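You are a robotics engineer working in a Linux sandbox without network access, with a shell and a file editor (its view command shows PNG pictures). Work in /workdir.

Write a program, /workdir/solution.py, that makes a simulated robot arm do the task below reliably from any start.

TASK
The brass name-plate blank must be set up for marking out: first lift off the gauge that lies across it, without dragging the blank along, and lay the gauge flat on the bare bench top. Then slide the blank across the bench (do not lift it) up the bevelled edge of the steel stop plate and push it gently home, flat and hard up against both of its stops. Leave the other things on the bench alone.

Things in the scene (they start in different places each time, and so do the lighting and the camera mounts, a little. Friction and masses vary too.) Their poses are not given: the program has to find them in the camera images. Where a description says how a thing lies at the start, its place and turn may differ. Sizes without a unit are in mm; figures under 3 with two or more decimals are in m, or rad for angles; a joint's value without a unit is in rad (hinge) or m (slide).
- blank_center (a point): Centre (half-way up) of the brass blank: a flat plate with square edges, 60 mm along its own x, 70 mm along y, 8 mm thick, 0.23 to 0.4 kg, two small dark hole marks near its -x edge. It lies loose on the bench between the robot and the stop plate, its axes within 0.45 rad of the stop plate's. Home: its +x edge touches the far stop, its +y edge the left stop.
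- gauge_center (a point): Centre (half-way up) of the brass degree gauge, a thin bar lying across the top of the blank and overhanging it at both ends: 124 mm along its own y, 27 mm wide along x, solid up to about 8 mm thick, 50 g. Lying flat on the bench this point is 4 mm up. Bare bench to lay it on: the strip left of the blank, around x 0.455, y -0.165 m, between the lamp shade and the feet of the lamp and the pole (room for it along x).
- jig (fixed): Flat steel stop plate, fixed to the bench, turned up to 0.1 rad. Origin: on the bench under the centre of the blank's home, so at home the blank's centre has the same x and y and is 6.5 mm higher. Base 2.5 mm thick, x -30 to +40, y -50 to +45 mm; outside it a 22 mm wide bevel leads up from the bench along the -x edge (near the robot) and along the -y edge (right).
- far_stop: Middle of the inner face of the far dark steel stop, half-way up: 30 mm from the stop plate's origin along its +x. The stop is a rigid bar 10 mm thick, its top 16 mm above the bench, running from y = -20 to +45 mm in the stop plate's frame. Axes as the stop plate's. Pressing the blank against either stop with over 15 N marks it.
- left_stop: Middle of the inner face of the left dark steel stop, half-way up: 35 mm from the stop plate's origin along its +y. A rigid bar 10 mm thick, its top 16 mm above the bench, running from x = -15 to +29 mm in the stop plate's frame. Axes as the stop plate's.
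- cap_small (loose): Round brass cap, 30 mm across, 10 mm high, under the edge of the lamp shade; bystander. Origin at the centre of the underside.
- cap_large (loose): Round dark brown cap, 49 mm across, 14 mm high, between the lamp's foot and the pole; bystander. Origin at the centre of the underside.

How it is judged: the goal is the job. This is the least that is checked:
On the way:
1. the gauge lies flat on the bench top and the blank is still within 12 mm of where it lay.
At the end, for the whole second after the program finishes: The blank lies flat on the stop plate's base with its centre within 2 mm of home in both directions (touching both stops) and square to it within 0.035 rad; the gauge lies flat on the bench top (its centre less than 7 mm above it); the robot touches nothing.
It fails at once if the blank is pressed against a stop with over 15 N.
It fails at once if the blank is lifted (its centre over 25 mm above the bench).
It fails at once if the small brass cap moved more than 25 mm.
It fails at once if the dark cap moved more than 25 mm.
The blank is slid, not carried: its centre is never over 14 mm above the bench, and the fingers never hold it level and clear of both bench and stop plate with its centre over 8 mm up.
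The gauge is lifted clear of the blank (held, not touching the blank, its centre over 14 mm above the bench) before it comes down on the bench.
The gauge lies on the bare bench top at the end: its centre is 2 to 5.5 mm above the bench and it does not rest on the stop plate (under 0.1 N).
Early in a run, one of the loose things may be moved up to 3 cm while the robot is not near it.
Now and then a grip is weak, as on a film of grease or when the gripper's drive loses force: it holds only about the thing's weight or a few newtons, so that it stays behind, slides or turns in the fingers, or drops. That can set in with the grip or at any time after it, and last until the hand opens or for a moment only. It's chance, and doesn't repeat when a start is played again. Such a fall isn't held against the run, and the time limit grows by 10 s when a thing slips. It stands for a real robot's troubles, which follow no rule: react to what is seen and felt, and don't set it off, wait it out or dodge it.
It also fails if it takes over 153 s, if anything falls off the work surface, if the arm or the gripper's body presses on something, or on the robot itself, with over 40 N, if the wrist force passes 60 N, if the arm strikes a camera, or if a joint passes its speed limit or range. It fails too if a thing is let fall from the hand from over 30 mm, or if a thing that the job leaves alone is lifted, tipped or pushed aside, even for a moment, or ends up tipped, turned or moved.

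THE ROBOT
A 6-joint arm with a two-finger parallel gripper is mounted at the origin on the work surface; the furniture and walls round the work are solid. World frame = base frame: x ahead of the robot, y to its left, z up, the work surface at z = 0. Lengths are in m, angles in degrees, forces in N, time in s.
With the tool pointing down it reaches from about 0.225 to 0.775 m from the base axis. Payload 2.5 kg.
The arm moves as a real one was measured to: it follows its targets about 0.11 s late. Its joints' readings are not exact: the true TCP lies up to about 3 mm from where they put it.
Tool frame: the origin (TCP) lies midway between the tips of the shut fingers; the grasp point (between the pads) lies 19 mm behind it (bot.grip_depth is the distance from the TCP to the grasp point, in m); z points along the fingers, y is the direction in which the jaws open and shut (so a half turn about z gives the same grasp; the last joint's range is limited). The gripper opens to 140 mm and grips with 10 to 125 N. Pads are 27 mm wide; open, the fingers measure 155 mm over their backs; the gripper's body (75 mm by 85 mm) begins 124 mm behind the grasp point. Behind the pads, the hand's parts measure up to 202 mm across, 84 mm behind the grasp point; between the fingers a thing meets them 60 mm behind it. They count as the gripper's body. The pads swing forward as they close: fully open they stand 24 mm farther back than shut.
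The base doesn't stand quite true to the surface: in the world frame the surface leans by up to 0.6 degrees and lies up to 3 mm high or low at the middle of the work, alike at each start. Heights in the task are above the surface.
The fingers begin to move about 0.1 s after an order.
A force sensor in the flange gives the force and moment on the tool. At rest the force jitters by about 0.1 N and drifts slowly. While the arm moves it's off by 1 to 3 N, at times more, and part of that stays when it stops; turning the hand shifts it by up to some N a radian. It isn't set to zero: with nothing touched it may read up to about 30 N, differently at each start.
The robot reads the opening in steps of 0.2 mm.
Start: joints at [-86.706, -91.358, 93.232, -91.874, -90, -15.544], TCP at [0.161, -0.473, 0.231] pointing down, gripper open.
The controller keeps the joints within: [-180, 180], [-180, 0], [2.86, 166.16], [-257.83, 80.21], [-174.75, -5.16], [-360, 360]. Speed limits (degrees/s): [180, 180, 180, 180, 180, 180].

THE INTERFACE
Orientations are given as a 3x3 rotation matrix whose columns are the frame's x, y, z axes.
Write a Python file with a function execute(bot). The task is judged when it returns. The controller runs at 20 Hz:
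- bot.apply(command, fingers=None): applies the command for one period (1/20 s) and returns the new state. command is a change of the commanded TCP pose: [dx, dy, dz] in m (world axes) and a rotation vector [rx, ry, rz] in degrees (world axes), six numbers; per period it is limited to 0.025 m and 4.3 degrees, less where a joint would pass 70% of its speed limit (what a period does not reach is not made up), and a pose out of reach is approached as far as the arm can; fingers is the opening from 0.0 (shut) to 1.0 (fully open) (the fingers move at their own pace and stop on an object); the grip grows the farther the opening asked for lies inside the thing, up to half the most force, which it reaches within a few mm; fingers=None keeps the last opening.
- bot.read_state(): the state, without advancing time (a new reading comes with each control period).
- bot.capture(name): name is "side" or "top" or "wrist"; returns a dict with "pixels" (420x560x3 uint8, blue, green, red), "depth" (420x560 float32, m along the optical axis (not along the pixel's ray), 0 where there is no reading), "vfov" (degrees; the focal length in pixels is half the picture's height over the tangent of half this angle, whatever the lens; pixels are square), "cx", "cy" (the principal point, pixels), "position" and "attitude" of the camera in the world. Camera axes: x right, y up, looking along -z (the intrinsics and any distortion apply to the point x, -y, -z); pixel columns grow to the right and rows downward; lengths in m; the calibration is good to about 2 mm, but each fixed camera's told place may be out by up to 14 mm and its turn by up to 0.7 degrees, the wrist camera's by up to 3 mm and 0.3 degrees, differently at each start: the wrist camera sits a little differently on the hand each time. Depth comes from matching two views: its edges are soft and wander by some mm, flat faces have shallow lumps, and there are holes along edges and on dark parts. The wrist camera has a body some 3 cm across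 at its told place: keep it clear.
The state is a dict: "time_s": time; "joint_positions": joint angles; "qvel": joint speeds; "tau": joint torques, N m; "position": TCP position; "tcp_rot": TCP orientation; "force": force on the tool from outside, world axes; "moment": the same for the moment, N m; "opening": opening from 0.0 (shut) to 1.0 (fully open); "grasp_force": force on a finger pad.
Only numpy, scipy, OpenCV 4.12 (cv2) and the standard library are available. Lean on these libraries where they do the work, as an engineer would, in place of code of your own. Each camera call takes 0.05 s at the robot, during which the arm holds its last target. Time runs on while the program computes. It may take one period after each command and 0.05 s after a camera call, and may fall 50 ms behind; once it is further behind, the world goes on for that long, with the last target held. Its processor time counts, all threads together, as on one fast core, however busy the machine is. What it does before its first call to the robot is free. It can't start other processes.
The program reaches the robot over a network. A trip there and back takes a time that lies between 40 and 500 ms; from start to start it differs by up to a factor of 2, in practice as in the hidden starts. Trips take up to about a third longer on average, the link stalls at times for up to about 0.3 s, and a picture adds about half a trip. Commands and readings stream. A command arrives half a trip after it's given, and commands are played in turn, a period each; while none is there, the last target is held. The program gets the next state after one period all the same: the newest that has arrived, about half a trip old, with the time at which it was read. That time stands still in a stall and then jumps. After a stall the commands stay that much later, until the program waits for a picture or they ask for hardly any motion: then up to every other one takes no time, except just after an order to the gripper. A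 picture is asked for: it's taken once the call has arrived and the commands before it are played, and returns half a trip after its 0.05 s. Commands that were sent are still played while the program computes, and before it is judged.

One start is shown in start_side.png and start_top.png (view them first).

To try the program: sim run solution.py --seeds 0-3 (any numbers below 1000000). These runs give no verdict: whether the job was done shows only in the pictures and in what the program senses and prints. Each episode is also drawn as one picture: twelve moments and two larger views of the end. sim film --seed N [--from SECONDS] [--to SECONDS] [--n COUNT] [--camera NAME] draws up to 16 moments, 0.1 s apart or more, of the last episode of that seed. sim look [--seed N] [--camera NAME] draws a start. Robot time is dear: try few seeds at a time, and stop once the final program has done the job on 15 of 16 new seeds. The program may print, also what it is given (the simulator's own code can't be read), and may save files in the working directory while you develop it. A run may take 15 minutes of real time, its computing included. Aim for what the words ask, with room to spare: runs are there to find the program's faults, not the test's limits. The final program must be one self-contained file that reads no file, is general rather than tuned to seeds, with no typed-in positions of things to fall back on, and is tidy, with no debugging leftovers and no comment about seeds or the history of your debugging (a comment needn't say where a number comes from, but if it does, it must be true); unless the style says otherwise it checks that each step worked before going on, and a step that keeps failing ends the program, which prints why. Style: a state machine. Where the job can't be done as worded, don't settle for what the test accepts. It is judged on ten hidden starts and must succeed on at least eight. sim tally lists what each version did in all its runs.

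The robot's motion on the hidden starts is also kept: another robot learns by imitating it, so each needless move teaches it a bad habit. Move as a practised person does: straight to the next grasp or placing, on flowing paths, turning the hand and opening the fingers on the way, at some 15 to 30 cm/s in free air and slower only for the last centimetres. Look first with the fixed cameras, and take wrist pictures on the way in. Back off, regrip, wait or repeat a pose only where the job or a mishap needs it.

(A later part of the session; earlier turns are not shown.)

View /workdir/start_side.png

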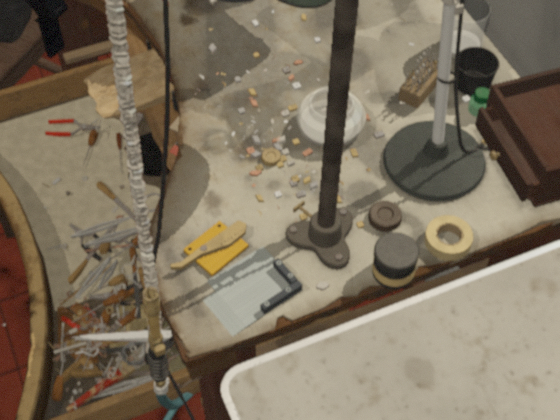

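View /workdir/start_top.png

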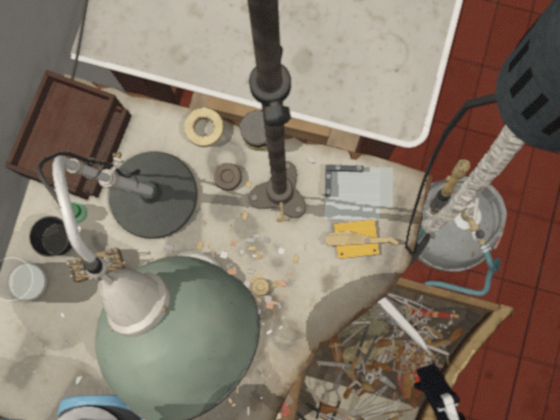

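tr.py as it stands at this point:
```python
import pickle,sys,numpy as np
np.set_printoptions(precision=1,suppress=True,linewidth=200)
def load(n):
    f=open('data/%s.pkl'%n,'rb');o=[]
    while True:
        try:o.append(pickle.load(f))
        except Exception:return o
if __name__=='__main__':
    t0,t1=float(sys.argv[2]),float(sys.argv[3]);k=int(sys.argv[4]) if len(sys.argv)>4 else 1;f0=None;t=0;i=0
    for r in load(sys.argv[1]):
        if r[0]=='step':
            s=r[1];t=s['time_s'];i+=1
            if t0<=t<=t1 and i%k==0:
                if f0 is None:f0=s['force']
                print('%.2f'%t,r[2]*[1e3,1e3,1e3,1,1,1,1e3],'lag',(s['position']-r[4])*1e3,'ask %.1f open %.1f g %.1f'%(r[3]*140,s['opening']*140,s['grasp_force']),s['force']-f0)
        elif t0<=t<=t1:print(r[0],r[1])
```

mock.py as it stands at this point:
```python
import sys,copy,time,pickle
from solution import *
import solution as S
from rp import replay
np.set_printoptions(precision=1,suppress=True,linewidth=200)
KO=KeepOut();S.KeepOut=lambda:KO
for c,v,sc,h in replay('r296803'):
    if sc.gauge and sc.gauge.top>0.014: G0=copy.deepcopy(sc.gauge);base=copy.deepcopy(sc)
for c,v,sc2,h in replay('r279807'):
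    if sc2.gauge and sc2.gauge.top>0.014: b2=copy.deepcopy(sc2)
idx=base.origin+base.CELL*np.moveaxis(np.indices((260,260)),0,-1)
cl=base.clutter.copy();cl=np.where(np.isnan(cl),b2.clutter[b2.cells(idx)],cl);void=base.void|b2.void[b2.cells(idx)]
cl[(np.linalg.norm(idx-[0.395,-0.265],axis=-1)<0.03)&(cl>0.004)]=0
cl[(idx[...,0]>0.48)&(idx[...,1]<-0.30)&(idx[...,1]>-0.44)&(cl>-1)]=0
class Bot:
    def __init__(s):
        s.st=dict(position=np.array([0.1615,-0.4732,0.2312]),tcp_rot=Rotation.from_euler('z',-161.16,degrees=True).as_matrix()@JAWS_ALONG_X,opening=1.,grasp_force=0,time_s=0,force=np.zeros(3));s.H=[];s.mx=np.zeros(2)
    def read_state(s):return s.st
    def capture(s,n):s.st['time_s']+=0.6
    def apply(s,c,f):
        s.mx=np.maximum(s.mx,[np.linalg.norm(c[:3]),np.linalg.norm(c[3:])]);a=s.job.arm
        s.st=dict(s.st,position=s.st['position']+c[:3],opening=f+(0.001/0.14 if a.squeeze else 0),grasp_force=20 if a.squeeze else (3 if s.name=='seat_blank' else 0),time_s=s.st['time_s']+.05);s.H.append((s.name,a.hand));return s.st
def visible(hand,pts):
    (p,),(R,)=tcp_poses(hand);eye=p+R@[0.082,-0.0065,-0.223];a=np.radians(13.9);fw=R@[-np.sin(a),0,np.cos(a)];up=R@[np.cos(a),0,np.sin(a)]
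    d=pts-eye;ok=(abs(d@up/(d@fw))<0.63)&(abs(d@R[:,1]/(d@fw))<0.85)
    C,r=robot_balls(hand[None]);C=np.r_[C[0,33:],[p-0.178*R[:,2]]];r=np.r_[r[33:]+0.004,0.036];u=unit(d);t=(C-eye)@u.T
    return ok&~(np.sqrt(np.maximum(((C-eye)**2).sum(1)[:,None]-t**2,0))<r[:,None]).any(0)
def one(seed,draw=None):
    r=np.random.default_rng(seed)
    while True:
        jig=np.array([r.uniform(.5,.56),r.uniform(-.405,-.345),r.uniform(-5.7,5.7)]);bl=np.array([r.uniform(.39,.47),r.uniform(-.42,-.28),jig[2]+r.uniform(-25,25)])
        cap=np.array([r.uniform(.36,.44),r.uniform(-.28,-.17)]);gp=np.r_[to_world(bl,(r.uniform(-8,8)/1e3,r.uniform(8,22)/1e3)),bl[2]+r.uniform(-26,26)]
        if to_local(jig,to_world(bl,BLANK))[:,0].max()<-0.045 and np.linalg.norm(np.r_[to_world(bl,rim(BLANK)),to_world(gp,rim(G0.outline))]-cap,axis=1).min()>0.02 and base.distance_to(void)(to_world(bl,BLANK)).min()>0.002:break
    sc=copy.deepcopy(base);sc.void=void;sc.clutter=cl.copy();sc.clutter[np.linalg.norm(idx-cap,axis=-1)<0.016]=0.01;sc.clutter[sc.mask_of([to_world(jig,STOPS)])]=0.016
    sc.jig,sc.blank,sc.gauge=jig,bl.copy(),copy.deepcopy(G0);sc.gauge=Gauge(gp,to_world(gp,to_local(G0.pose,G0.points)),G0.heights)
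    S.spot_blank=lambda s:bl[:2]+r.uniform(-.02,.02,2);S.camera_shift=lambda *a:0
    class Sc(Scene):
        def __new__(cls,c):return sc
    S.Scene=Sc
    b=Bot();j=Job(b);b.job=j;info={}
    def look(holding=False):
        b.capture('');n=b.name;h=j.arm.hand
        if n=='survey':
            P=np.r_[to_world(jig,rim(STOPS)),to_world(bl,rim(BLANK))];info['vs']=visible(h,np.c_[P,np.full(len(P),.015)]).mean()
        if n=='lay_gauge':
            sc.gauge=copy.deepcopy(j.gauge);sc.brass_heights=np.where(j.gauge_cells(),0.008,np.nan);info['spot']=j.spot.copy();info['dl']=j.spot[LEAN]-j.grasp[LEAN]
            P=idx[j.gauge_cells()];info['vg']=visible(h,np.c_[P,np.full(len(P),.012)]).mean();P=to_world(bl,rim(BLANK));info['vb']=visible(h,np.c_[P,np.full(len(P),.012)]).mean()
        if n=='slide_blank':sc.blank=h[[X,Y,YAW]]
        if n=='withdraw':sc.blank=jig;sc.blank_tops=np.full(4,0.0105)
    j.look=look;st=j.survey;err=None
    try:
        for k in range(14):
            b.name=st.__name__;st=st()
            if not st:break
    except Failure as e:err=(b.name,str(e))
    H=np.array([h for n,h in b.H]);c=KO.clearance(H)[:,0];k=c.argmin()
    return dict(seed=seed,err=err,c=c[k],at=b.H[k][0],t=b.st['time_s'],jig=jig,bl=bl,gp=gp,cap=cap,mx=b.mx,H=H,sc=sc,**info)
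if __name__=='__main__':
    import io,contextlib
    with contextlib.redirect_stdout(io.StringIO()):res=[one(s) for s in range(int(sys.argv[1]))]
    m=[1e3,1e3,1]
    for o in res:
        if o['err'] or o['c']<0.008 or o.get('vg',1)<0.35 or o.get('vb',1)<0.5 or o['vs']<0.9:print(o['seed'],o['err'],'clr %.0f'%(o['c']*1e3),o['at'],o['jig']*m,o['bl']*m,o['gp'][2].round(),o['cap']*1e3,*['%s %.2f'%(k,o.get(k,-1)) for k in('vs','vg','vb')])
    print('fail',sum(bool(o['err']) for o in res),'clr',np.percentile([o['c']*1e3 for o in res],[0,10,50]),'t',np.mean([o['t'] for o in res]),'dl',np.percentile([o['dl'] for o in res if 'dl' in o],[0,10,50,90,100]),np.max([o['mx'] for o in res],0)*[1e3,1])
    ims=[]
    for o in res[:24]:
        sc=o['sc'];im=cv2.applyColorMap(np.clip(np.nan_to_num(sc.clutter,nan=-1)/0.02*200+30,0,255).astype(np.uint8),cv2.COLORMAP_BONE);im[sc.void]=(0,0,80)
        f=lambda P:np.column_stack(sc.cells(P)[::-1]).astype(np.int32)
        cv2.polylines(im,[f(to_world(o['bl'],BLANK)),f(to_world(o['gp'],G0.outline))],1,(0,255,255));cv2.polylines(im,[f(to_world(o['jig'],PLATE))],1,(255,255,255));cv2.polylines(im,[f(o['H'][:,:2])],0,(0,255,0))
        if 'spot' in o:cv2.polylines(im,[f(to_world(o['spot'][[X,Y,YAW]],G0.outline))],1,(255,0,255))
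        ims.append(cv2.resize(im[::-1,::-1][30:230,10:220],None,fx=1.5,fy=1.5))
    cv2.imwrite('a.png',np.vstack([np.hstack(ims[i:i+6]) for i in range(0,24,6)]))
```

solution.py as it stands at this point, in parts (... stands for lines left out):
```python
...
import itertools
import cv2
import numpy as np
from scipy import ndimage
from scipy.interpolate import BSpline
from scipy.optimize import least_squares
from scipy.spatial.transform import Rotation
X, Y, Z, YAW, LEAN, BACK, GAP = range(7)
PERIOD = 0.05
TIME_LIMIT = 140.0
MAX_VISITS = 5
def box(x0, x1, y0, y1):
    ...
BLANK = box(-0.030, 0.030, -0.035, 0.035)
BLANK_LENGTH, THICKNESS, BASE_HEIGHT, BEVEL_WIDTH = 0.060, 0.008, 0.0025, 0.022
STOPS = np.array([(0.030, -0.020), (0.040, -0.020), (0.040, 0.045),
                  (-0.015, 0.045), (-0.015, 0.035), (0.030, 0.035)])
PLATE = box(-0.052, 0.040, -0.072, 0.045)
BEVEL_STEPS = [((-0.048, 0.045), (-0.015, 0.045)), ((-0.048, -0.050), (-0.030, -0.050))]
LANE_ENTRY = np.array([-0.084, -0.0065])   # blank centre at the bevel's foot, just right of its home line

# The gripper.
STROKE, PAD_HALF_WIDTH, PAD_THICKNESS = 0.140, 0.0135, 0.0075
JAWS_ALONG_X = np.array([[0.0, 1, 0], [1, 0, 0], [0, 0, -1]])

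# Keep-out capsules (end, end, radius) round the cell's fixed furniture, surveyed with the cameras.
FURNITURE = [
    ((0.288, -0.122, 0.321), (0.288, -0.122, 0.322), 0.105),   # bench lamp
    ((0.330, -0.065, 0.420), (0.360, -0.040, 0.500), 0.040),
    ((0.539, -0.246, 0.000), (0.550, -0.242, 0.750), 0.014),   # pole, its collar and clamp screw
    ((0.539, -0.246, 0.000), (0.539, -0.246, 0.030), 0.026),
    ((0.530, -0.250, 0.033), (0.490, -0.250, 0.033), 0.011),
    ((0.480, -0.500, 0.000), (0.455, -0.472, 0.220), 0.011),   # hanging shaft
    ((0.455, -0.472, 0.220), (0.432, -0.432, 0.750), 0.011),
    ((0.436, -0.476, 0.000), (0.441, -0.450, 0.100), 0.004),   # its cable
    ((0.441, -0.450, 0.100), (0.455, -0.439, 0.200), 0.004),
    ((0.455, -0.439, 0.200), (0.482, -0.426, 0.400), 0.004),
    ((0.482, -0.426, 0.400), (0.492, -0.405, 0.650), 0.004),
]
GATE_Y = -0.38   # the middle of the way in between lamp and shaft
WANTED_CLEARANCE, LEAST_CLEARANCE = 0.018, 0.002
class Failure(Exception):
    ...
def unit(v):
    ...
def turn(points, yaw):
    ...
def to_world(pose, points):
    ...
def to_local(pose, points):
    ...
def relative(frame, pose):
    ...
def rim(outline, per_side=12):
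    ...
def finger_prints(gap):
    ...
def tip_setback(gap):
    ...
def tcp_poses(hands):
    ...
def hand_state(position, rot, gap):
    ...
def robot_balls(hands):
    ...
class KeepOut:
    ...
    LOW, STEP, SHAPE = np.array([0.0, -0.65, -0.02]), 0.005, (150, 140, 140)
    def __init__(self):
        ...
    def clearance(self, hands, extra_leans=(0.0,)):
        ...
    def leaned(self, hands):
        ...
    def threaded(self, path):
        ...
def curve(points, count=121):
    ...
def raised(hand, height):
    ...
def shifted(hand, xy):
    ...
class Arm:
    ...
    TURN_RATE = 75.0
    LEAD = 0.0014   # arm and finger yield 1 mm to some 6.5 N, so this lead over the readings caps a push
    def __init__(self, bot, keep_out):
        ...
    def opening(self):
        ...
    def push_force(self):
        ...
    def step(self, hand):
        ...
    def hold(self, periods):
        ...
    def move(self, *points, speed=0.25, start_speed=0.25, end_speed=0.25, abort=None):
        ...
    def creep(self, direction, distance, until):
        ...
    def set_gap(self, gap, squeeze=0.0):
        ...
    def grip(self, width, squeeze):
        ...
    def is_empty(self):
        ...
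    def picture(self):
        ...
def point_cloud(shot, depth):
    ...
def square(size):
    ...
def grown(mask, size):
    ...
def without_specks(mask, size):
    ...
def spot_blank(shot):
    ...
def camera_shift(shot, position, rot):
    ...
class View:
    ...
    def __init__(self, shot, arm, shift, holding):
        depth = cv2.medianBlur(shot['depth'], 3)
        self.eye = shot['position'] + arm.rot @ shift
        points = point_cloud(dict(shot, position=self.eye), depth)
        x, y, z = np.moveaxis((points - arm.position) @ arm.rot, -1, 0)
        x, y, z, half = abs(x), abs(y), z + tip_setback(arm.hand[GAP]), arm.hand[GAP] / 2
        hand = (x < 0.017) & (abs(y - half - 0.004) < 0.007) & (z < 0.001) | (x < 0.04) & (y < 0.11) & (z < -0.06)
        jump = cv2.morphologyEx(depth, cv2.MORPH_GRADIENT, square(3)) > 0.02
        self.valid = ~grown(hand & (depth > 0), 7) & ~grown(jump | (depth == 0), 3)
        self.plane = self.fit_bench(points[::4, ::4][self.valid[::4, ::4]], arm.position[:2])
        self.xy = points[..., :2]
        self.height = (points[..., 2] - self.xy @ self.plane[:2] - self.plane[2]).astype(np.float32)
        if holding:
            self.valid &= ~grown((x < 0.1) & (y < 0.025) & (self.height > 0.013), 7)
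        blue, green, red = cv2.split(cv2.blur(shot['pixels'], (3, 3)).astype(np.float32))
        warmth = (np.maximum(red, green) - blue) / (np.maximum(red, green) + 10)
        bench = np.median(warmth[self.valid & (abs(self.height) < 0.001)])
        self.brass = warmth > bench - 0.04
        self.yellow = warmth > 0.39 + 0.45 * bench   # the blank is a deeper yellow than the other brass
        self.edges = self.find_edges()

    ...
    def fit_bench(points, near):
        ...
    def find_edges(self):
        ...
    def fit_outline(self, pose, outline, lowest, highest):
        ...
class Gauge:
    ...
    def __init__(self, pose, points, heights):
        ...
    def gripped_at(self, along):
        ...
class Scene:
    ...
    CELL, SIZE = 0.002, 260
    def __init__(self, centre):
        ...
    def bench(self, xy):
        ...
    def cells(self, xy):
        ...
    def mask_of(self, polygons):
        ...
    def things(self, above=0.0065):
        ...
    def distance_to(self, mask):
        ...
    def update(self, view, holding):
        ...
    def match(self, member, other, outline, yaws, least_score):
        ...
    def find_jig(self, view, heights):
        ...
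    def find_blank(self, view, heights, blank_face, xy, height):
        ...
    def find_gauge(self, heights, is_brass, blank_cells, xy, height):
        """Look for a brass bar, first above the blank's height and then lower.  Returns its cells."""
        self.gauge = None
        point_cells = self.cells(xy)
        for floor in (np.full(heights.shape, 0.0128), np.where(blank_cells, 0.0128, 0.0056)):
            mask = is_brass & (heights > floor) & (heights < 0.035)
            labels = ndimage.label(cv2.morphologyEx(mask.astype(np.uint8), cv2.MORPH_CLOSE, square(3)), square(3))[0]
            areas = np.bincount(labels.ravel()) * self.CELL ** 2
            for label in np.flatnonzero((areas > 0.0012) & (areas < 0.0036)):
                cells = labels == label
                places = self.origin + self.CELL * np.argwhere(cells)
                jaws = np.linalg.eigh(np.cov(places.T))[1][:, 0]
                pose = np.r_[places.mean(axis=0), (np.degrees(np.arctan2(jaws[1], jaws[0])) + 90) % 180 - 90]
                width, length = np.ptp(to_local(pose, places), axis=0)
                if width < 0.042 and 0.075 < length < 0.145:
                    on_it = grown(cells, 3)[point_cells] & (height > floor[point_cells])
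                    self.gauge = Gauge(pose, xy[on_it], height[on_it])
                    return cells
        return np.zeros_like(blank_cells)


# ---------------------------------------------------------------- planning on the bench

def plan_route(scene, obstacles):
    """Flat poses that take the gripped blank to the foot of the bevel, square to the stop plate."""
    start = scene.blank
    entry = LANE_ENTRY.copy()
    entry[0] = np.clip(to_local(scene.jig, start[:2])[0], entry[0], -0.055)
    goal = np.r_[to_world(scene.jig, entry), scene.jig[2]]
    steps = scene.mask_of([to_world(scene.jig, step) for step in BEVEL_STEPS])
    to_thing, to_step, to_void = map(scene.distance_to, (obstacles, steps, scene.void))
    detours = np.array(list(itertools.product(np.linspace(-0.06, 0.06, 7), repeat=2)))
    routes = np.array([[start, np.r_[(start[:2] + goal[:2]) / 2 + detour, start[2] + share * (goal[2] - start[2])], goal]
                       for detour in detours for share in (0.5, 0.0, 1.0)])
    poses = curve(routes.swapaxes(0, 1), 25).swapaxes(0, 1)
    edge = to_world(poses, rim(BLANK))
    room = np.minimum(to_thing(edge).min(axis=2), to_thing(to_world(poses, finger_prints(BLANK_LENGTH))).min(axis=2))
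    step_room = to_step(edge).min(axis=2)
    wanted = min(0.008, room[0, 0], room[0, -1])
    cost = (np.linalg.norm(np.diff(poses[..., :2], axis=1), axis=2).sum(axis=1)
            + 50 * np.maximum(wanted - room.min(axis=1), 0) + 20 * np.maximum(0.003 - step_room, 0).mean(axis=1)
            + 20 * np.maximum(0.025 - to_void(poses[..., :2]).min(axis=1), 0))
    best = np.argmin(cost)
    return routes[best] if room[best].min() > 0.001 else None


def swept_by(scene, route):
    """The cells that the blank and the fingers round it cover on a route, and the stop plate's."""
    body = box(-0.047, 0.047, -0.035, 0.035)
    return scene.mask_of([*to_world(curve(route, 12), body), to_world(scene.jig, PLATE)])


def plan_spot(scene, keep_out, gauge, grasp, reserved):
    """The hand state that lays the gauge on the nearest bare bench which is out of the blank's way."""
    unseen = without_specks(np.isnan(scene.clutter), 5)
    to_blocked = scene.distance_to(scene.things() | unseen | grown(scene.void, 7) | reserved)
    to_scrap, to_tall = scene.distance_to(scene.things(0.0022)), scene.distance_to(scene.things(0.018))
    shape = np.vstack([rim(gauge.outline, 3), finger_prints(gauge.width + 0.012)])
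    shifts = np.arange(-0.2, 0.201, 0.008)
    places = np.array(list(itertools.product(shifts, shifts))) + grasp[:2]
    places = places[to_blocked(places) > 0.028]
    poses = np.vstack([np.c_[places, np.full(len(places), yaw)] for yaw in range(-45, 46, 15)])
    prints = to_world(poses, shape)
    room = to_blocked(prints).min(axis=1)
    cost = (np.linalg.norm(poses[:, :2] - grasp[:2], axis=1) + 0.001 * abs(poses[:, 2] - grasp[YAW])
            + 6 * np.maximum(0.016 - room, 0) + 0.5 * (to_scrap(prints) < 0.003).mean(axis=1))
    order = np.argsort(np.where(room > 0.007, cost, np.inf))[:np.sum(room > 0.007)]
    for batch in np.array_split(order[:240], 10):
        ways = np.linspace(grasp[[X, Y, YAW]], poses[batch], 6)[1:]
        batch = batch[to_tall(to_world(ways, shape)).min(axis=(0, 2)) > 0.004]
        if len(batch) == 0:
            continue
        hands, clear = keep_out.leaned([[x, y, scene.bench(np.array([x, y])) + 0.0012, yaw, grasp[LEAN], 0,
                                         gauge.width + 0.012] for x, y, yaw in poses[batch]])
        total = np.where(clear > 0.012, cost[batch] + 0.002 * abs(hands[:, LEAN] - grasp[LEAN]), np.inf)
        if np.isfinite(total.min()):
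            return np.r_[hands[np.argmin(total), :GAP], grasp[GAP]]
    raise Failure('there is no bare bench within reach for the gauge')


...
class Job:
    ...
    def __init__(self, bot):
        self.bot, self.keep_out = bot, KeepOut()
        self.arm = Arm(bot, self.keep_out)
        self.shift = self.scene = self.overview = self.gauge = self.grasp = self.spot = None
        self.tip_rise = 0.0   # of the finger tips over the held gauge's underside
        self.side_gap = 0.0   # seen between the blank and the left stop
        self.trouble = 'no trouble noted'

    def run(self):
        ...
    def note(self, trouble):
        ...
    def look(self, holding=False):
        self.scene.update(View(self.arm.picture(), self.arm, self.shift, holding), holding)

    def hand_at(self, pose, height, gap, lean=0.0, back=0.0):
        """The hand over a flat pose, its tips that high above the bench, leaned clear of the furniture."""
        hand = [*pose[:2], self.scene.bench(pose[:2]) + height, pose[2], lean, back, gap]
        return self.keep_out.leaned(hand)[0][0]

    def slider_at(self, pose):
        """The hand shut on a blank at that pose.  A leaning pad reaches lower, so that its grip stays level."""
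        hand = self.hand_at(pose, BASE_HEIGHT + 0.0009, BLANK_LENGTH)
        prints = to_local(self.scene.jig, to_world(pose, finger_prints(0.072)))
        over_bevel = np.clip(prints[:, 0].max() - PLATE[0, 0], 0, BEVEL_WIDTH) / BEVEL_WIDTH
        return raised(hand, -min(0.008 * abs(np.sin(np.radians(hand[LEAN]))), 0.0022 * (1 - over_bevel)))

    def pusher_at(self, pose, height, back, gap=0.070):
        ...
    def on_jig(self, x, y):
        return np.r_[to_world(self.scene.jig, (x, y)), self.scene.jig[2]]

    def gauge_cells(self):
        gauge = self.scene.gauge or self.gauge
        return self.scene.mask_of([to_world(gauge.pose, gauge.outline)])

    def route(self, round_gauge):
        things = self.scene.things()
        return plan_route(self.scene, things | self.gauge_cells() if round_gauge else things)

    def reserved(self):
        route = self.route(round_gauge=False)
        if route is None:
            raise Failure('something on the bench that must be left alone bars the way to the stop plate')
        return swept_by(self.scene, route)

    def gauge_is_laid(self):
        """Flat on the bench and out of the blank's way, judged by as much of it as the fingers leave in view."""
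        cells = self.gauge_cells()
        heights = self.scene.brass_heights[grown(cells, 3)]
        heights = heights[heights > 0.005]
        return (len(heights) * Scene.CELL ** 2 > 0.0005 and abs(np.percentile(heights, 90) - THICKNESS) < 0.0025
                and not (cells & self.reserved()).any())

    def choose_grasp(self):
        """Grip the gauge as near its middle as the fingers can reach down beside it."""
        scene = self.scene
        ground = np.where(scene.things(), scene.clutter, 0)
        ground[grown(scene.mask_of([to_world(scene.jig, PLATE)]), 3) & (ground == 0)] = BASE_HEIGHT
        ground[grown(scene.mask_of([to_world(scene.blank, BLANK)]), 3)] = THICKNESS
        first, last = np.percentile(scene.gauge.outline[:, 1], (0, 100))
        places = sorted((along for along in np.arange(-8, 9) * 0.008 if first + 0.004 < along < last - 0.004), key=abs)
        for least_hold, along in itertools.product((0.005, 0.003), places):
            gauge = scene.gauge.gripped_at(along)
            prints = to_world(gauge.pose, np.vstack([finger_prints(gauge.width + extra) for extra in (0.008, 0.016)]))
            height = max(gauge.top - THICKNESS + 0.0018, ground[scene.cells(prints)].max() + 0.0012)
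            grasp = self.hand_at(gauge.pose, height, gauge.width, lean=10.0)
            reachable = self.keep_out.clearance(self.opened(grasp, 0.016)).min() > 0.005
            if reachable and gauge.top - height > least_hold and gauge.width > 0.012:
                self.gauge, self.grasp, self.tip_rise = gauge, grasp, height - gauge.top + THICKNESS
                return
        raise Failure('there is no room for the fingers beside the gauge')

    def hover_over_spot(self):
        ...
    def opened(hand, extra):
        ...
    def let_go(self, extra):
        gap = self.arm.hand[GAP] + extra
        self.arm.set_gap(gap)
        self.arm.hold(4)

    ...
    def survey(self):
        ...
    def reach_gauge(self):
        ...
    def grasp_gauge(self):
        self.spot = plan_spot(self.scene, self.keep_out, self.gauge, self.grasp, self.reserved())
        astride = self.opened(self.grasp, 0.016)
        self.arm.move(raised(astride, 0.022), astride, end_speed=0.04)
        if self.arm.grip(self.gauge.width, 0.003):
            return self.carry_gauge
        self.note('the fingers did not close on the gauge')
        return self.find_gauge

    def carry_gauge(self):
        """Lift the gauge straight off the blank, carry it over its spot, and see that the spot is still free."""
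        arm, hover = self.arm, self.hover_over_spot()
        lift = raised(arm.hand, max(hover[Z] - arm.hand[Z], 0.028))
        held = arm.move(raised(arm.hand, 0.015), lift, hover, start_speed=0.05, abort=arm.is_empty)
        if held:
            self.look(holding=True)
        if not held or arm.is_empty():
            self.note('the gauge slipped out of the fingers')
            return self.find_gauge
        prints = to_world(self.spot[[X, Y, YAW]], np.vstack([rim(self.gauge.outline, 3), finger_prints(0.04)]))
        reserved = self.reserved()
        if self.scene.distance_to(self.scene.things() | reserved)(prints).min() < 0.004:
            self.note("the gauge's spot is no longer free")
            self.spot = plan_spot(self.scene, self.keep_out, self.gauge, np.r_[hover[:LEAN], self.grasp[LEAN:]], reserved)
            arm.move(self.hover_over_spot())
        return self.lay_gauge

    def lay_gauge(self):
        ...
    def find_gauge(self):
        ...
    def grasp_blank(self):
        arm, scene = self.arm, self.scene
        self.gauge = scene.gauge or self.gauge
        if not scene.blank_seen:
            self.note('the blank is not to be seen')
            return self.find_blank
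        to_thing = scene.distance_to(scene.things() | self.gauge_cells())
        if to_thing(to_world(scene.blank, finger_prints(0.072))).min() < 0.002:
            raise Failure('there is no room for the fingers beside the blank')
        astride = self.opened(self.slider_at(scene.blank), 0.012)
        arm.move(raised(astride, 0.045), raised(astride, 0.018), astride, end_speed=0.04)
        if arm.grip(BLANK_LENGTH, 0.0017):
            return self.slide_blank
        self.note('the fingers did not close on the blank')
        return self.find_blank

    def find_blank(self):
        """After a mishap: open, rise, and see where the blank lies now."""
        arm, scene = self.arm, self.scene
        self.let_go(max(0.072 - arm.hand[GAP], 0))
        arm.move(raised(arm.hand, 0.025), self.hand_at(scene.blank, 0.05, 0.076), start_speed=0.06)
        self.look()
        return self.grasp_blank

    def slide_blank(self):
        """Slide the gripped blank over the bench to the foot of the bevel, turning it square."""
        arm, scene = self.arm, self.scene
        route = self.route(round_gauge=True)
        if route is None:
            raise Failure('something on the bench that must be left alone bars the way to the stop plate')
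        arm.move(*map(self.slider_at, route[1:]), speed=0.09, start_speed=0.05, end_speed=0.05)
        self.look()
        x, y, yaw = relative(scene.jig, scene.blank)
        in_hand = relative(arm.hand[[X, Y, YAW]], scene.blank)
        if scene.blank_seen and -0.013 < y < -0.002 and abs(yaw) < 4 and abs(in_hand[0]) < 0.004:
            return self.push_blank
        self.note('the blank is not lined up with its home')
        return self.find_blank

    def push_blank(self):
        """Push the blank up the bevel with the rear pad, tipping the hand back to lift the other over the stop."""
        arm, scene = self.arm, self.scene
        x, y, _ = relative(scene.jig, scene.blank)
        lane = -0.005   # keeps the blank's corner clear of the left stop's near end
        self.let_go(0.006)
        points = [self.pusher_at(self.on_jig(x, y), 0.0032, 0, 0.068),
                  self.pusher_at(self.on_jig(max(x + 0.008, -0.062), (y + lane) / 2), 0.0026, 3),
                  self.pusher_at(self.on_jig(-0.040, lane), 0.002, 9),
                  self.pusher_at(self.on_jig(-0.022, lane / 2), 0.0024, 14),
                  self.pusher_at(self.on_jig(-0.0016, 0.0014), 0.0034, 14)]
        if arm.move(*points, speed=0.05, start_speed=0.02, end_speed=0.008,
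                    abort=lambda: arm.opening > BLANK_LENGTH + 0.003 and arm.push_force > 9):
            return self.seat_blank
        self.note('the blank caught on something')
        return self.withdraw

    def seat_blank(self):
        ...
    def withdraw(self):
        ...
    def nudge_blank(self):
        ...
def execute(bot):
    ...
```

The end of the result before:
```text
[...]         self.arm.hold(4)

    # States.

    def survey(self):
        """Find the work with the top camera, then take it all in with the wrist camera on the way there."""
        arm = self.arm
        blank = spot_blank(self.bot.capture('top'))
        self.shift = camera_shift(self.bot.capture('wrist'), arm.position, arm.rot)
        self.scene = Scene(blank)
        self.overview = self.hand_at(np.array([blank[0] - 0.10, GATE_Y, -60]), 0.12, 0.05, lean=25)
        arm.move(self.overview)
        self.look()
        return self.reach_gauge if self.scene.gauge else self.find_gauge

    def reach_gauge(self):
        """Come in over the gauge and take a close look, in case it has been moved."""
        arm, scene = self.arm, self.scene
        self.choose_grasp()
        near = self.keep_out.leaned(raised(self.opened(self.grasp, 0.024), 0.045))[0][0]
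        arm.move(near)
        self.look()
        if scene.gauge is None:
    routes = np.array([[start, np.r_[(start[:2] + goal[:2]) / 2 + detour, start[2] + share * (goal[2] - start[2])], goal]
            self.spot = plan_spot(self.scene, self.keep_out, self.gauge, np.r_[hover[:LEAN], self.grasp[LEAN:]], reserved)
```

```bash
cd /workdir; python - <<'E'
s=open('solution.py').read()
def rep(a,b):
    global s
    assert s.count(a)==1,a
    s=s.replace(a,b)
def span(a,b,new):
    global s
    i=s.index(a);j=s.index(b,i);s=s[:i]+new+s[j:]
span("def plan_route(","def plan_spot(",'''def plan_route(scene, obstacles):
    """Flat poses that take the blank to the bevel's foot, square to the plate, and how far off-centre to grip it."""
    start = scene.blank
    entry_x = np.clip(to_local(scene.jig, start[:2])[0], LANE_ENTRY[0], -0.055)
    goal = np.r_[to_world(scene.jig, (entry_x, LANE_ENTRY[1])), scene.jig[2]]
    steps = scene.mask_of([to_world(scene.jig, step) for step in BEVEL_STEPS])
    to_thing, to_step, to_void = map(scene.distance_to, (obstacles, steps, scene.void))
    detours = itertools.product(np.linspace(-0.06, 0.06, 7), np.linspace(-0.06, 0.06, 7), (0.0, -0.5, 0.5))
    routes = np.array([[start, (start + goal) / 2 + (x, y, share * (goal[2] - start[2])), goal]
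                       for x, y, share in detours])
    poses = curve(routes.swapaxes(0, 1), 25).swapaxes(0, 1)
    edge = to_world(poses, rim(BLANK))
    cost = (np.linalg.norm(np.diff(poses[..., :2], axis=1), axis=2).sum(axis=1)
            + 20 * np.maximum(0.003 - to_step(edge).min(axis=2), 0).mean(axis=1)
            + 20 * np.maximum(0.025 - to_void(poses[..., :2]).min(axis=1), 0))
    for side in (0.0, -0.012, 0.012, -0.022, 0.022):
        if to_thing(to_world(start, finger_prints(OPEN_FOR_BLANK) + (0, side))).min() < 0.003:
            continue
        fingers = to_world(poses, finger_prints(BLANK_LENGTH) + (0, side))
        room = to_thing(np.concatenate([edge, fingers], axis=2)).min(axis=2)
        wanted = min(0.008, room[0, 0], room[0, -1])
        best = np.argmin(cost + 50 * np.maximum(wanted - room.min(axis=1), 0))
        if room[best].min() > 0.001:
            return routes[best], side
    raise Failure('something that must be left alone bars the blank from the stop plate')


def reserved_for_blank(scene):
    """The cells that the blank and the fingers round it will sweep, and the stop plate's."""
    route, _ = plan_route(scene, scene.things())
    body = box(-0.049, 0.049, -0.037, 0.037)
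    return scene.mask_of([*to_world(curve(route, 12), body), to_world(scene.jig, PLATE)])


''')
rep("JAWS_ALONG_X =","OPEN_FOR_BLANK = BLANK_LENGTH + 0.012\nJAWS_ALONG_X =")
span("    def route(self","    def gauge_is_laid","")
rep("(cells & self.reserved())","(cells & reserved_for_blank(self.scene))")
rep("def plan_spot(scene, keep_out, gauge, grasp, reserved):","def plan_spot(scene, keep_out, gauge, grasp):")
rep("grown(scene.void, 7) | reserved)","grown(scene.void, 7) | reserved_for_blank(scene))")
rep("self.gauge, self.grasp, self.reserved())","self.gauge, self.grasp)")
span("        reserved = self.reserved()\n","            self.note(\"the gauge's spot","        if scene.distance_to(scene.things() | reserved_for_blank(scene))(prints).min() < 0.004:\n")
rep("plan_spot(self.scene, self.keep_out, self.gauge, np.r_[hover[:LEAN], self.grasp[LEAN:]], reserved)","plan_spot(scene, self.keep_out, self.gauge, np.r_[hover[:LEAN], self.grasp[LEAN:]])")
rep("arm, hover = self.arm, self.hover_over_spot()","arm, scene, hover = self.arm, self.scene, self.hover_over_spot()")
rep('''    def slider_at(self, pose):
        """The hand shut on a blank at that pose.  A leaning pad reaches lower, so that its grip stays level."""
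''','''    def slider_at(self, blank):
        """The hand shut on a blank at that pose.  A leaning pad reaches lower, so that its grip stays level."""
        pose = np.r_[to_world(blank, (0, self.grip_side)), blank[2]]
''')
rep("to_world(pose, finger_prints(0.072)))","to_world(pose, finger_prints(OPEN_FOR_BLANK)))")
span("        to_thing = scene.distance_to(scene.things() | self.gauge_cells())","        arm.move(raised(astride, 0.045)",'''        self.route, self.grip_side = plan_route(scene, scene.things() | self.gauge_cells())
        astride = self.opened(self.slider_at(scene.blank), OPEN_FOR_BLANK - BLANK_LENGTH)
''')
span("        route = self.route(round_gauge=True)","        arm.move(*map(","")
rep("map(self.slider_at, route[1:])","map(self.slider_at, self.route[1:])")
rep("self.let_go(max(0.072 - arm.hand[GAP], 0))","self.let_go(max(OPEN_FOR_BLANK - arm.hand[GAP], 0))")
rep("self.grasp = self.spot = None\n","self.grasp = self.spot = self.route = None\n        self.grip_side = 0.0   # of the fingers from the blank's middle\n")
rep("        points = [self.pusher_at(self.on_jig(x, y), 0.0032, 0, 0.068),\n","""        if self.grip_side:
            arm.move(self.pusher_at(self.on_jig(x - 0.003, y), 0.0034, 0, 0.066), speed=0.06)
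        points = [self.pusher_at(self.on_jig(x, y), 0.0032, 0, 0.068),
""")
rep("""        gap = self.arm.hand[GAP] + extra
        self.arm.set_gap(gap)
""","""        self.arm.set_gap(self.arm.hand[GAP] + extra)
""")
rep("first, last = np.percentile(scene.gauge.outline[:, 1], (0, 100))","first, last = scene.gauge.outline[:, 1].min(), scene.gauge.outline[:, 1].max()")
rep("hand = (x < 0.017) & (abs(y - half - 0.004) < 0.007) & (z < 0.001) | (x < 0.04) & (y < 0.11) & (z < -0.06)","pads = (x < 0.017) & (abs(y - half - 0.004) < 0.007) & (z < 0.001)\n        hand = pads | ((x < 0.04) & (y < 0.11) & (z < -0.06))")
s=s.replace("self.tip_rise = 0.0   #","self.tip_rise = 0.0    #").replace("self.side_gap = 0.0   #","self.side_gap = 0.0    #")
rep("self.gauge = self.grasp = self.spot = self.route = None","self.gauge = None\n        self.grasp = self.spot = self.route = None")
open('solution.py','w').write(s)
m=open('mock.py').read().replace("sc.blank=h[[X,Y,YAW]]","sc.blank=j.route[-1];info['side']=j.grip_side").replace("or o['vs']<0.9","or o.get('side')").replace("('vs','vg','vb')","('vs','vg','vb','side')");open('mock.py','w').write(m)
E
export OMP_NUM_THREADS=1 OPENBLAS_NUM_THREADS=1; python mock.py 300; awk 'length>120' solution.py; sed -n '/    def reach_gauge/,$p' solution.py; python tr.py r267025 13 17 3 | cut -c1-140
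```

```text
25 None clr 7 push_blank [ 509.6 -405.    -3.2] [ 419.4 -419.7  -18.6] -5.0 [ 439.3 -193.4] vs 0.96 vg 0.99 vb 0.77 side 0.00
34 ('grasp_gauge', 'something that must be left alone bars the blank from the stop plate') clr 14 reach_gauge [ 540.7 -359.3   -3.7] [ 459.5 -280.1   16.9] 7.0 [ 369.3 -237.4] vs 1.00 vg -1.00 vb -1.00 side -1.00
35 None clr 11 push_blank [ 533.7 -397.8    1.5] [ 432.8 -300.9  -13.7] 2.0 [ 387.7 -263. ] vs 1.00 vg 0.54 vb 0.79 side -0.01
44 None clr 7 grasp_blank [ 524.7 -348.6    4.9] [ 447.2 -417.3   19.7] 38.0 [ 432.1 -222.4] vs 1.00 vg 1.00 vb 0.79 side 0.00
68 None clr 5 grasp_blank [ 529.1 -354.1    2. ] [ 440.1 -283.4   11.6] -6.0 [ 370.4 -222.1] vs 1.00 vg 0.49 vb 0.77 side 0.00
75 ('grasp_gauge', 'something that must be left alone bars the blank from the stop plate') clr 16 reach_gauge [ 547.3 -358.4   -0.7] [ 467.6 -305.     4.1] 3.0 [ 361.  -220.9] vs 1.00 vg -1.00 vb -1.00 side -1.00
129 None clr 15 carry_gauge [ 557.8 -402.2    1.5] [ 464.8 -315.2   15.9] 20.0 [ 388.1 -258.1] vs 1.00 vg 0.64 vb 0.77 side -0.01
143 None clr 5 grasp_blank [ 547.2 -386.1    2.8] [ 448.5 -286.    10.2] 9.0 [ 397.5 -234.7] vs 1.00 vg 0.54 vb 0.79 side 0.00
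165 None clr 13 grasp_gauge [ 559.9 -363.9    0.5] [ 453.9 -298.8    1. ] 7.0 [ 372.8 -203.7] vs 1.00 vg 0.35 vb 0.81 side -0.01
168 None clr 8 grasp_blank [ 548.2 -402.7   -4.1] [ 407.3 -409.   -27.2] -10.0 [ 436.2 -170.3] vs 0.94 vg 0.95 vb 0.79 side 0.00
181 ('grasp_gauge', 'something that must be left alone bars the blank from the stop plate') clr 18 reach_gauge [ 556.9 -378.3    4.5] [ 459.2 -284.8   18.4] 7.0 [ 364.  -269.2] vs 1.00 vg -1.00 vb -1.00 side -1.00
195 None clr 7 withdraw [ 502.1 -399.9    3.2] [ 414.1 -335.1  -13.2] -20.0 [ 373.3 -208.6] vs 1.00 vg 0.74 vb 0.79 side 0.00
222 ('grasp_gauge', 'something that must be left alone bars the blank from the stop plate') clr 28 reach_gauge [ 544.  -386.3   -2.9] [ 450.3 -285.2  -16.3] -15.0 [ 405.8 -244.6] vs 1.00 vg -1.00 vb -1.00 side -1.00
237 None clr 7 withdraw [ 501.1 -401.4   -2.3] [ 416.4 -418.9   -6.2] -18.0 [ 391.8 -221.3] vs 1.00 vg 1.00 vb 0.79 side 0.00
262 None clr 18 lay_gauge [ 550.4 -369.6    4.4] [ 453.6 -296.9  -18.4] -17.0 [ 386.8 -214.6] vs 1.00 vg 0.29 vb 0.81 side 0.00
fail 4 clr [ 4.9 10.7 14.8] t 17.25000000000009 dl [ 0.   3.   9.  17.5 30. ] [12.5  3.7]
    def reach_gauge(self):
        """Come in over the gauge and take a close look, in case it has been moved."""
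        arm, scene = self.arm, self.scene
        self.choose_grasp()
        near = self.keep_out.leaned(raised(self.opened(self.grasp, 0.024), 0.045))[0][0]
        arm.move(near)
        self.look()
        if scene.gauge is None:
            self.note('the gauge is not where it was')
            return self.find_gauge
        self.choose_grasp()
        moved = np.linalg.norm(self.grasp[:2] - near[:2]) > 0.02
        return self.reach_gauge if moved else self.grasp_gauge

    def grasp_gauge(self):
        self.spot = plan_spot(self.scene, self.keep_out, self.gauge, self.grasp)
        astride = self.opened(self.grasp, 0.016)
        self.arm.move(raised(astride, 0.022), astride, end_speed=0.04)
        if self.arm.grip(self.gauge.width, 0.003):
            return self.carry_gauge
        self.note('the fingers did not close on the gauge')
        return self.find_gauge

    def carry_gauge(self):
        """Lift the gauge straight off the blank, carry it over its spot, and see that the spot is still free."""
        arm, scene, hover = self.arm, self.scene, self.hover_over_spot()
        lift = raised(arm.hand, max(hover[Z] - arm.hand[Z], 0.028))
        held = arm.move(raised(arm.hand, 0.015), lift, hover, start_speed=0.05, abort=arm.is_empty)
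        if held:
            self.look(holding=True)
        if not held or arm.is_empty():
            self.note('the gauge slipped out of the fingers')
            return self.find_gauge
        prints = to_world(self.spot[[X, Y, YAW]], np.vstack([rim(self.gauge.outline, 3), finger_prints(0.04)]))
        if scene.distance_to(scene.things() | reserved_for_blank(scene))(prints).min() < 0.004:
            self.note("the gauge's spot is no longer free")
            self.spot = plan_spot(scene, self.keep_out, self.gauge, np.r_[hover[:LEAN], self.grasp[LEAN:]])
            arm.move(self.hover_over_spot())
        return self.lay_gauge

    def lay_gauge(self):
        """Set the gauge down, low end first: it swivels flat between the pads.  Then head for the blank."""
        arm, scene = self.arm, self.scene
        self.spot[Z] = scene.bench(self.spot[:2]) + self.tip_rise - 0.0005
        arm.move(self.spot, speed=0.08, end_speed=0.025)
        self.gauge.pose = self.spot[[X, Y, YAW]]
        self.let_go(0.012)
        between = scene.blank + 0.35 * (self.gauge.pose - scene.blank)
        clear = raised(arm.hand, 0.022)
        arm.move(clear, raised(clear, 0.02), self.hand_at(between, 0.07, 0.076), start_speed=0.08)
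        self.look()
        if self.gauge_is_laid():
            return self.grasp_blank
        self.note('the gauge is not seen lying flat and out of the way')
        return self.reach_gauge if scene.gauge else self.find_gauge

    def find_gauge(self):
        """After a mishap: open, rise, and see where the gauge lies now."""
        arm, scene = self.arm, self.scene
        self.let_go(max(0.044 - arm.hand[GAP], 0))
        place = (arm.hand[:2] + (self.gauge.pose if self.gauge else scene.blank)[:2]) / 2 - (0.015, 0.03)
        arm.move(raised(arm.hand, 0.03), self.hand_at(np.r_[place, 0], 0.09, 0.076))
        self.look()
        if scene.gauge is None:
            arm.move(self.overview)
            self.look()
        if scene.gauge is None:
            raise Failure('the gauge is not to be seen')
        self.gauge = scene.gauge
        return self.grasp_blank if self.gauge_is_laid() else self.reach_gauge

    def grasp_blank(self):
        arm, scene = self.arm, self.scene
        self.gauge = scene.gauge or self.gauge
        if not scene.blank_seen:
            self.note('the blank is not to be seen')
            return self.find_blank
        self.route, self.grip_side = plan_route(scene, scene.things() | self.gauge_cells())
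        astride = self.opened(self.slider_at(scene.blank), OPEN_FOR_BLANK - BLANK_LENGTH)
        arm.move(raised(astride, 0.045), raised(astride, 0.018), astride, end_speed=0.04)
        if arm.grip(BLANK_LENGTH, 0.0017):
            return self.slide_blank
        self.note('the fingers did not close on the blank')
        return self.find_blank

    def find_blank(self):
        """After a mishap: open, rise, and see where the blank lies now."""
        arm, scene = self.arm, self.scene
        self.let_go(max(OPEN_FOR_BLANK - arm.hand[GAP], 0))
        arm.move(raised(arm.hand, 0.025), self.hand_at(scene.blank, 0.05, 0.076), start_speed=0.06)
        self.look()
        return self.grasp_blank

    def slide_blank(self):
        """Slide the gripped blank over the bench to the foot of the bevel, turning it square."""
        arm, scene = self.arm, self.scene
        arm.move(*map(self.slider_at, self.route[1:]), speed=0.09, start_speed=0.05, end_speed=0.05)
        self.look()
        x, y, yaw = relative(scene.jig, scene.blank)
        in_hand = relative(arm.hand[[X, Y, YAW]], scene.blank)
        if scene.blank_seen and -0.013 < y < -0.002 and abs(yaw) < 4 and abs(in_hand[0]) < 0.004:
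            return self.push_blank
        self.note('the blank is not lined up with its home')
        return self.find_blank

    def push_blank(self):
        """Push the blank up the bevel with the rear pad, tipping the hand back to lift the other over the stop."""
        arm, scene = self.arm, self.scene
        x, y, _ = relative(scene.jig, scene.blank)
        lane = -0.005   # keeps the blank's corner clear of the left stop's near end
        self.let_go(0.006)
        if self.grip_side:
            arm.move(self.pusher_at(self.on_jig(x - 0.003, y), 0.0034, 0, 0.066), speed=0.06)
        points = [self.pusher_at(self.on_jig(x, y), 0.0032, 0, 0.068),
                  self.pusher_at(self.on_jig(max(x + 0.008, -0.062), (y + lane) / 2), 0.0026, 3),
                  self.pusher_at(self.on_jig(-0.040, lane), 0.002, 9),
                  self.pusher_at(self.on_jig(-0.022, lane / 2), 0.0024, 14),
                  self.pusher_at(self.on_jig(-0.0016, 0.0014), 0.0034, 14)]
        if arm.move(*points, speed=0.05, start_speed=0.02, end_speed=0.008,
                    abort=lambda: arm.opening > BLANK_LENGTH + 0.003 and arm.push_force > 9):
            return self.seat_blank
        self.note('the blank caught on something')
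        return self.withdraw

    def seat_blank(self):
        """Feel the blank up to the far stop, then let the pad's friction carry it along to the left one."""
        arm, yaw = self.arm, self.scene.jig[2]
        if arm.creep(turn((1, 0.3), yaw), 0.008, lambda: arm.push_force > 3):
            arm.move(shifted(arm.hand, turn((0, self.side_gap + 0.0012), yaw)), speed=0.005)
        else:
            self.note('the far stop was not felt')
        return self.withdraw

    def withdraw(self):
        """Take the pad straight off the blank, rise, and see whether the blank is home."""
        arm, scene = self.arm, self.scene
        off = shifted(arm.hand, turn((-0.008, 0), scene.jig[2]))
        above = self.keep_out.leaned(raised(off, 0.035))[0][0]
        arm.move(off, raised(off, 0.008), above, start_speed=0.02)
        self.look()
        x, y, yaw = relative(scene.jig, scene.blank)
        flat = abs(scene.blank_tops - BASE_HEIGHT - THICKNESS).max() < 0.0015
        if scene.blank_seen and flat and max(abs(x), abs(y)) < 0.0013 and abs(yaw) < 1.7:
            print(f'The blank is home: seen {x * 1000:.1f} mm, {y * 1000:.1f} mm and {yaw:.1f} degrees from it.')
            return None
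        self.note(f'the blank is seen {x * 1000:.1f} mm, {y * 1000:.1f} mm and {yaw:.1f} degrees from home')
        return self.grasp_blank if x < -0.02 else self.nudge_blank

    def nudge_blank(self):
        """Put the rear pad behind a blank that is nearly home."""
        scene = self.scene
        x, y, yaw = relative(scene.jig, scene.blank)
        self.side_gap = max(-y - 0.0005, 0)
        behind = self.pusher_at(self.on_jig(x - 0.006, y), 0.0034, 14)
        touch = self.pusher_at(self.on_jig(-0.002 - 0.035 * abs(np.radians(yaw)), y), 0.0034, 14)
        self.arm.move(raised(behind, 0.015), behind, behind, touch, speed=0.1, end_speed=0.008)
        return self.seat_blank


def execute(bot):
    try:
        Job(bot).run()
    except Failure as failure:
        print(f'Stopped: {failure}')
13.07 [ 422.6 -280.2    6.4    4.1   13.7    0.    60. ] lag [-0.   1.9  0.2] ask 58.3 open 58.8 g 15.0 [0. 0. 0.]
13.21 [ 422.8 -289.7    6.6    3.7   12.3    0.    60. ] lag [-0.2 11.5  0.4] ask 58.3 open 58.8 g 15.0 [-0.2 -0.   0.1]
13.35 [ 423.  -302.9    6.7    3.1   10.2    0.    60. ] lag [-0.4 24.4  0.8] ask 58.3 open 58.8 g 15.0 [0.7 1.1 0. ]
13.51 [ 423.2 -316.3    6.8    2.6    8.2    0.    60. ] lag [-0.4 32.7  1.1] ask 58.3 open 58.8 g 15.2 [0.5 0.7 2.3]
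13.64 [ 423.4 -329.7    7.     2.2    6.1    0.    60. ] lag [-0.3 36.2  1.3] ask 58.3 open 58.9 g 15.6 [1.2 1.3 4.1]
13.79 [ 423.6 -343.     7.1    1.8    4.     0.    60. ] lag [-0.2 36.4  1.4] ask 58.3 open 58.9 g 16.1 [0.6 2.4 5.3]
13.97 [ 423.9 -356.4    7.2    1.5    1.9    0.    60. ] lag [-0.1 34.6  1.6] ask 58.3 open 58.9 g 16.7 [1.  2.7 6.9]
14.12 [ 424.1 -369.8    7.4    1.3   -0.3    0.    60. ] lag [-0.  34.7  1.6] ask 58.3 open 58.9 g 17.2 [-0.3  2.  11.3]
14.27 [ 424.3 -383.1    7.5    1.1   -2.4    0.    60. ] lag [-0.  34.6  0.7] ask 58.3 open 58.9 g 17.7 [-0.5  3.  13.3]
14.41 [ 424.5 -396.4    7.6    1.    -4.6    0.    60. ] lag [ 0.  35.1 -0.1] ask 58.3 open 58.9 g 18.0 [ 0.3  2.4 14.3]
14.53 [ 424.7 -407.3    7.7    0.9   -6.4    0.    60. ] lag [-0.1 34.9 -0.6] ask 58.3 open 58.9 g 17.9 [0.3 1.3 8.9]
14.70 [ 424.7 -410.8    7.7    0.9   -7.     0.    60. ] lag [-0.1 23.7 -0.7] ask 58.3 open 58.9 g 17.6 [-0.7  0.   2.6]
holding False
cap wrist
state push_blank
15.47 [ 424.7 -410.8    8.5    0.9   -7.    -0.    66. ] lag [ 0.2 -0.   0.2] ask 66.0 open 58.9 g 17.5 [ 0.5 -0.4  2.2]
15.62 [ 424.7 -410.8    8.5    0.9   -7.    -0.    66. ] lag [ 0.2 -0.   0.2] ask 66.0 open 58.9 g 17.5 [ 0.2 -0.3  1.9]
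15.78 [ 425.  -410.7    8.5    0.9   -7.     0.    66.1] lag [-0.1 -0.1  0.3] ask 66.3 open 58.9 g 17.5 [ 0.7 -0.2  2.4]
15.93 [ 427.7 -409.8    8.3    1.    -7.1    0.2   67. ] lag [-3.  -0.9  0.3] ask 67.4 open 65.9 g 0.0 [ 0.5 -2.  -2. ]
16.08 [ 434.  -408.8    7.9    1.1   -7.3    0.8   68.3] lag [-9.3 -1.8  0.2] ask 68.7 open 66.1 g 0.0 [ 0.4 -2.1 -1.8]
16.23 [ 441.4 -408.5    7.7    1.1   -7.6    1.9   69.2] lag [-15.6  -1.8  -0.4] ask 69.4 open 66.4 g 0.0 [ 0.5 -2.1 -2. ]
16.38 [ 448.7 -408.3    7.5    1.1   -7.9    3.3   69.7] lag [-18.4  -1.   -1.4] ask 69.8 open 67.9 g 0.5 [-0.3 -1.6 -2.3]
16.53 [ 456.  -408.2    7.3    1.1   -8.     5.1   69.9] lag [-18.9  -0.5  -2.2] ask 70.0 open 68.9 g 0.5 [-0.4 -1.2 -1.5]
16.68 [ 463.2 -407.9    7.2    1.1   -8.     7.    70. ] lag [-19.2  -0.5  -2.9] ask 70.0 open 69.6 g 0.5 [ 0.1 -1.2 -2.3]
16.82 [ 470.4 -407.4    7.1    1.1   -7.8    9.    70. ] lag [-19.2  -0.9  -3.4] ask 70.0 open 69.9 g 0.2 [ 0.5 -1.1 -2.7]
16.98 [ 477.5 -406.4    7.2    1.1   -7.6   11.    70. ] lag [-19.   -1.6  -3.7] ask 70.0 open 70.1 g 0.3 [-0.2 -1.2 -2. ]
```

```bash
cd /workdir; (sed 's/for side in (0.0, -0.012, 0.012, -0.022, 0.022)/for side in (-0.022,)/' solution.py; cat wrap.txt) > devf.py; sim run devf.py --seeds 26 | tail -18; sim run solution.py --seeds 7
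```

```text
          jig [ 506.9 -395.4    3. ] blank True [-126.6   94.6  -10.8] [8.3 8.5 8.8 8.6] gauge (array([ 378.7, -303.3,  -18. ]), array([21.4, 16. ])) cpu 0.09
      3.6 reach_gauge [ 268.8 -380.   120.   -60.    25.     0.    50. ]
          jig [ 508.  -395.7    2.6] blank True [-126.8   93.1   -9.9] [8.4 8.5 8.7 8.5] gauge (array([ 380.9, -304. ,  -19. ]), array([22.7, 16. ])) cpu 0.08
      5.5 grasp_gauge [ 378.6 -303.7   60.3  -18.    15.     0.    45.4]
      7.0 carry_gauge [ 380.9 -304.    14.4  -19.    15.    -0.    22.7]
          jig [ 508.  -395.7    2.6] blank False [-126.8   93.1   -9.9] [8.4 8.5 8.7 8.5] gauge False cpu 0.10
      8.7 lay_gauge [ 292.9 -240.    40.5    0.    24.     0.    22.7]
          jig [ 508.6 -396.2    3. ] blank True [-126.    94.6  -10.2] [8.1 8.2 8.3 8.2] gauge (array([ 293.3, -227. ,    2. ]), array([22.9,  8. ])) cpu 0.08
     11.5 grasp_blank [ 347.7 -284.5   74.    -4.7   13.     0.    76. ]
     13.2 slide_blank [ 375.  -330.3    6.9   -7.2   10.    -0.    60. ]
          jig [ 509.1 -396.2    2.9] blank True [-84.4  -4.5   0.6] [9.5 9.4 8.1 8.2] gauge None cpu 0.08
     15.6 push_blank [ 426.3 -429.1    8.3    3.   -12.     0.    60. ]
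     19.0 seat_blank [ 511.3 -393.8    9.     2.9   -6.    14.    70. ]
     21.8 withdraw [ 515.  -391.3    9.     2.9   -6.    14.    70. ]
          jig [ 509.1 -396.2    2.7] blank True [ 0.2 -0.2 -0.1] [10.8 10.5 10.3 10.6] gauge None cpu 0.08
    The blank is home: seen 0.2 mm, -0.2 mm and -0.1 degrees from it.
seed 26 drawn, picture: /workdir/pics/film_29_26.png
1 run
seed 7: ran (7.22 s, 0.23 s of it while the program computed)
  peaks (forces smoothed over 0.04 s; joint_speed as a share of its limit): {'wrist_N': 1.28, 'joint_speed': 0.41}
  printed:
    Stopped: something that must be left alone bars the blank from the stop plate
seed 7 drawn, picture: /workdir/pics/film_30_7.png
1 run
```

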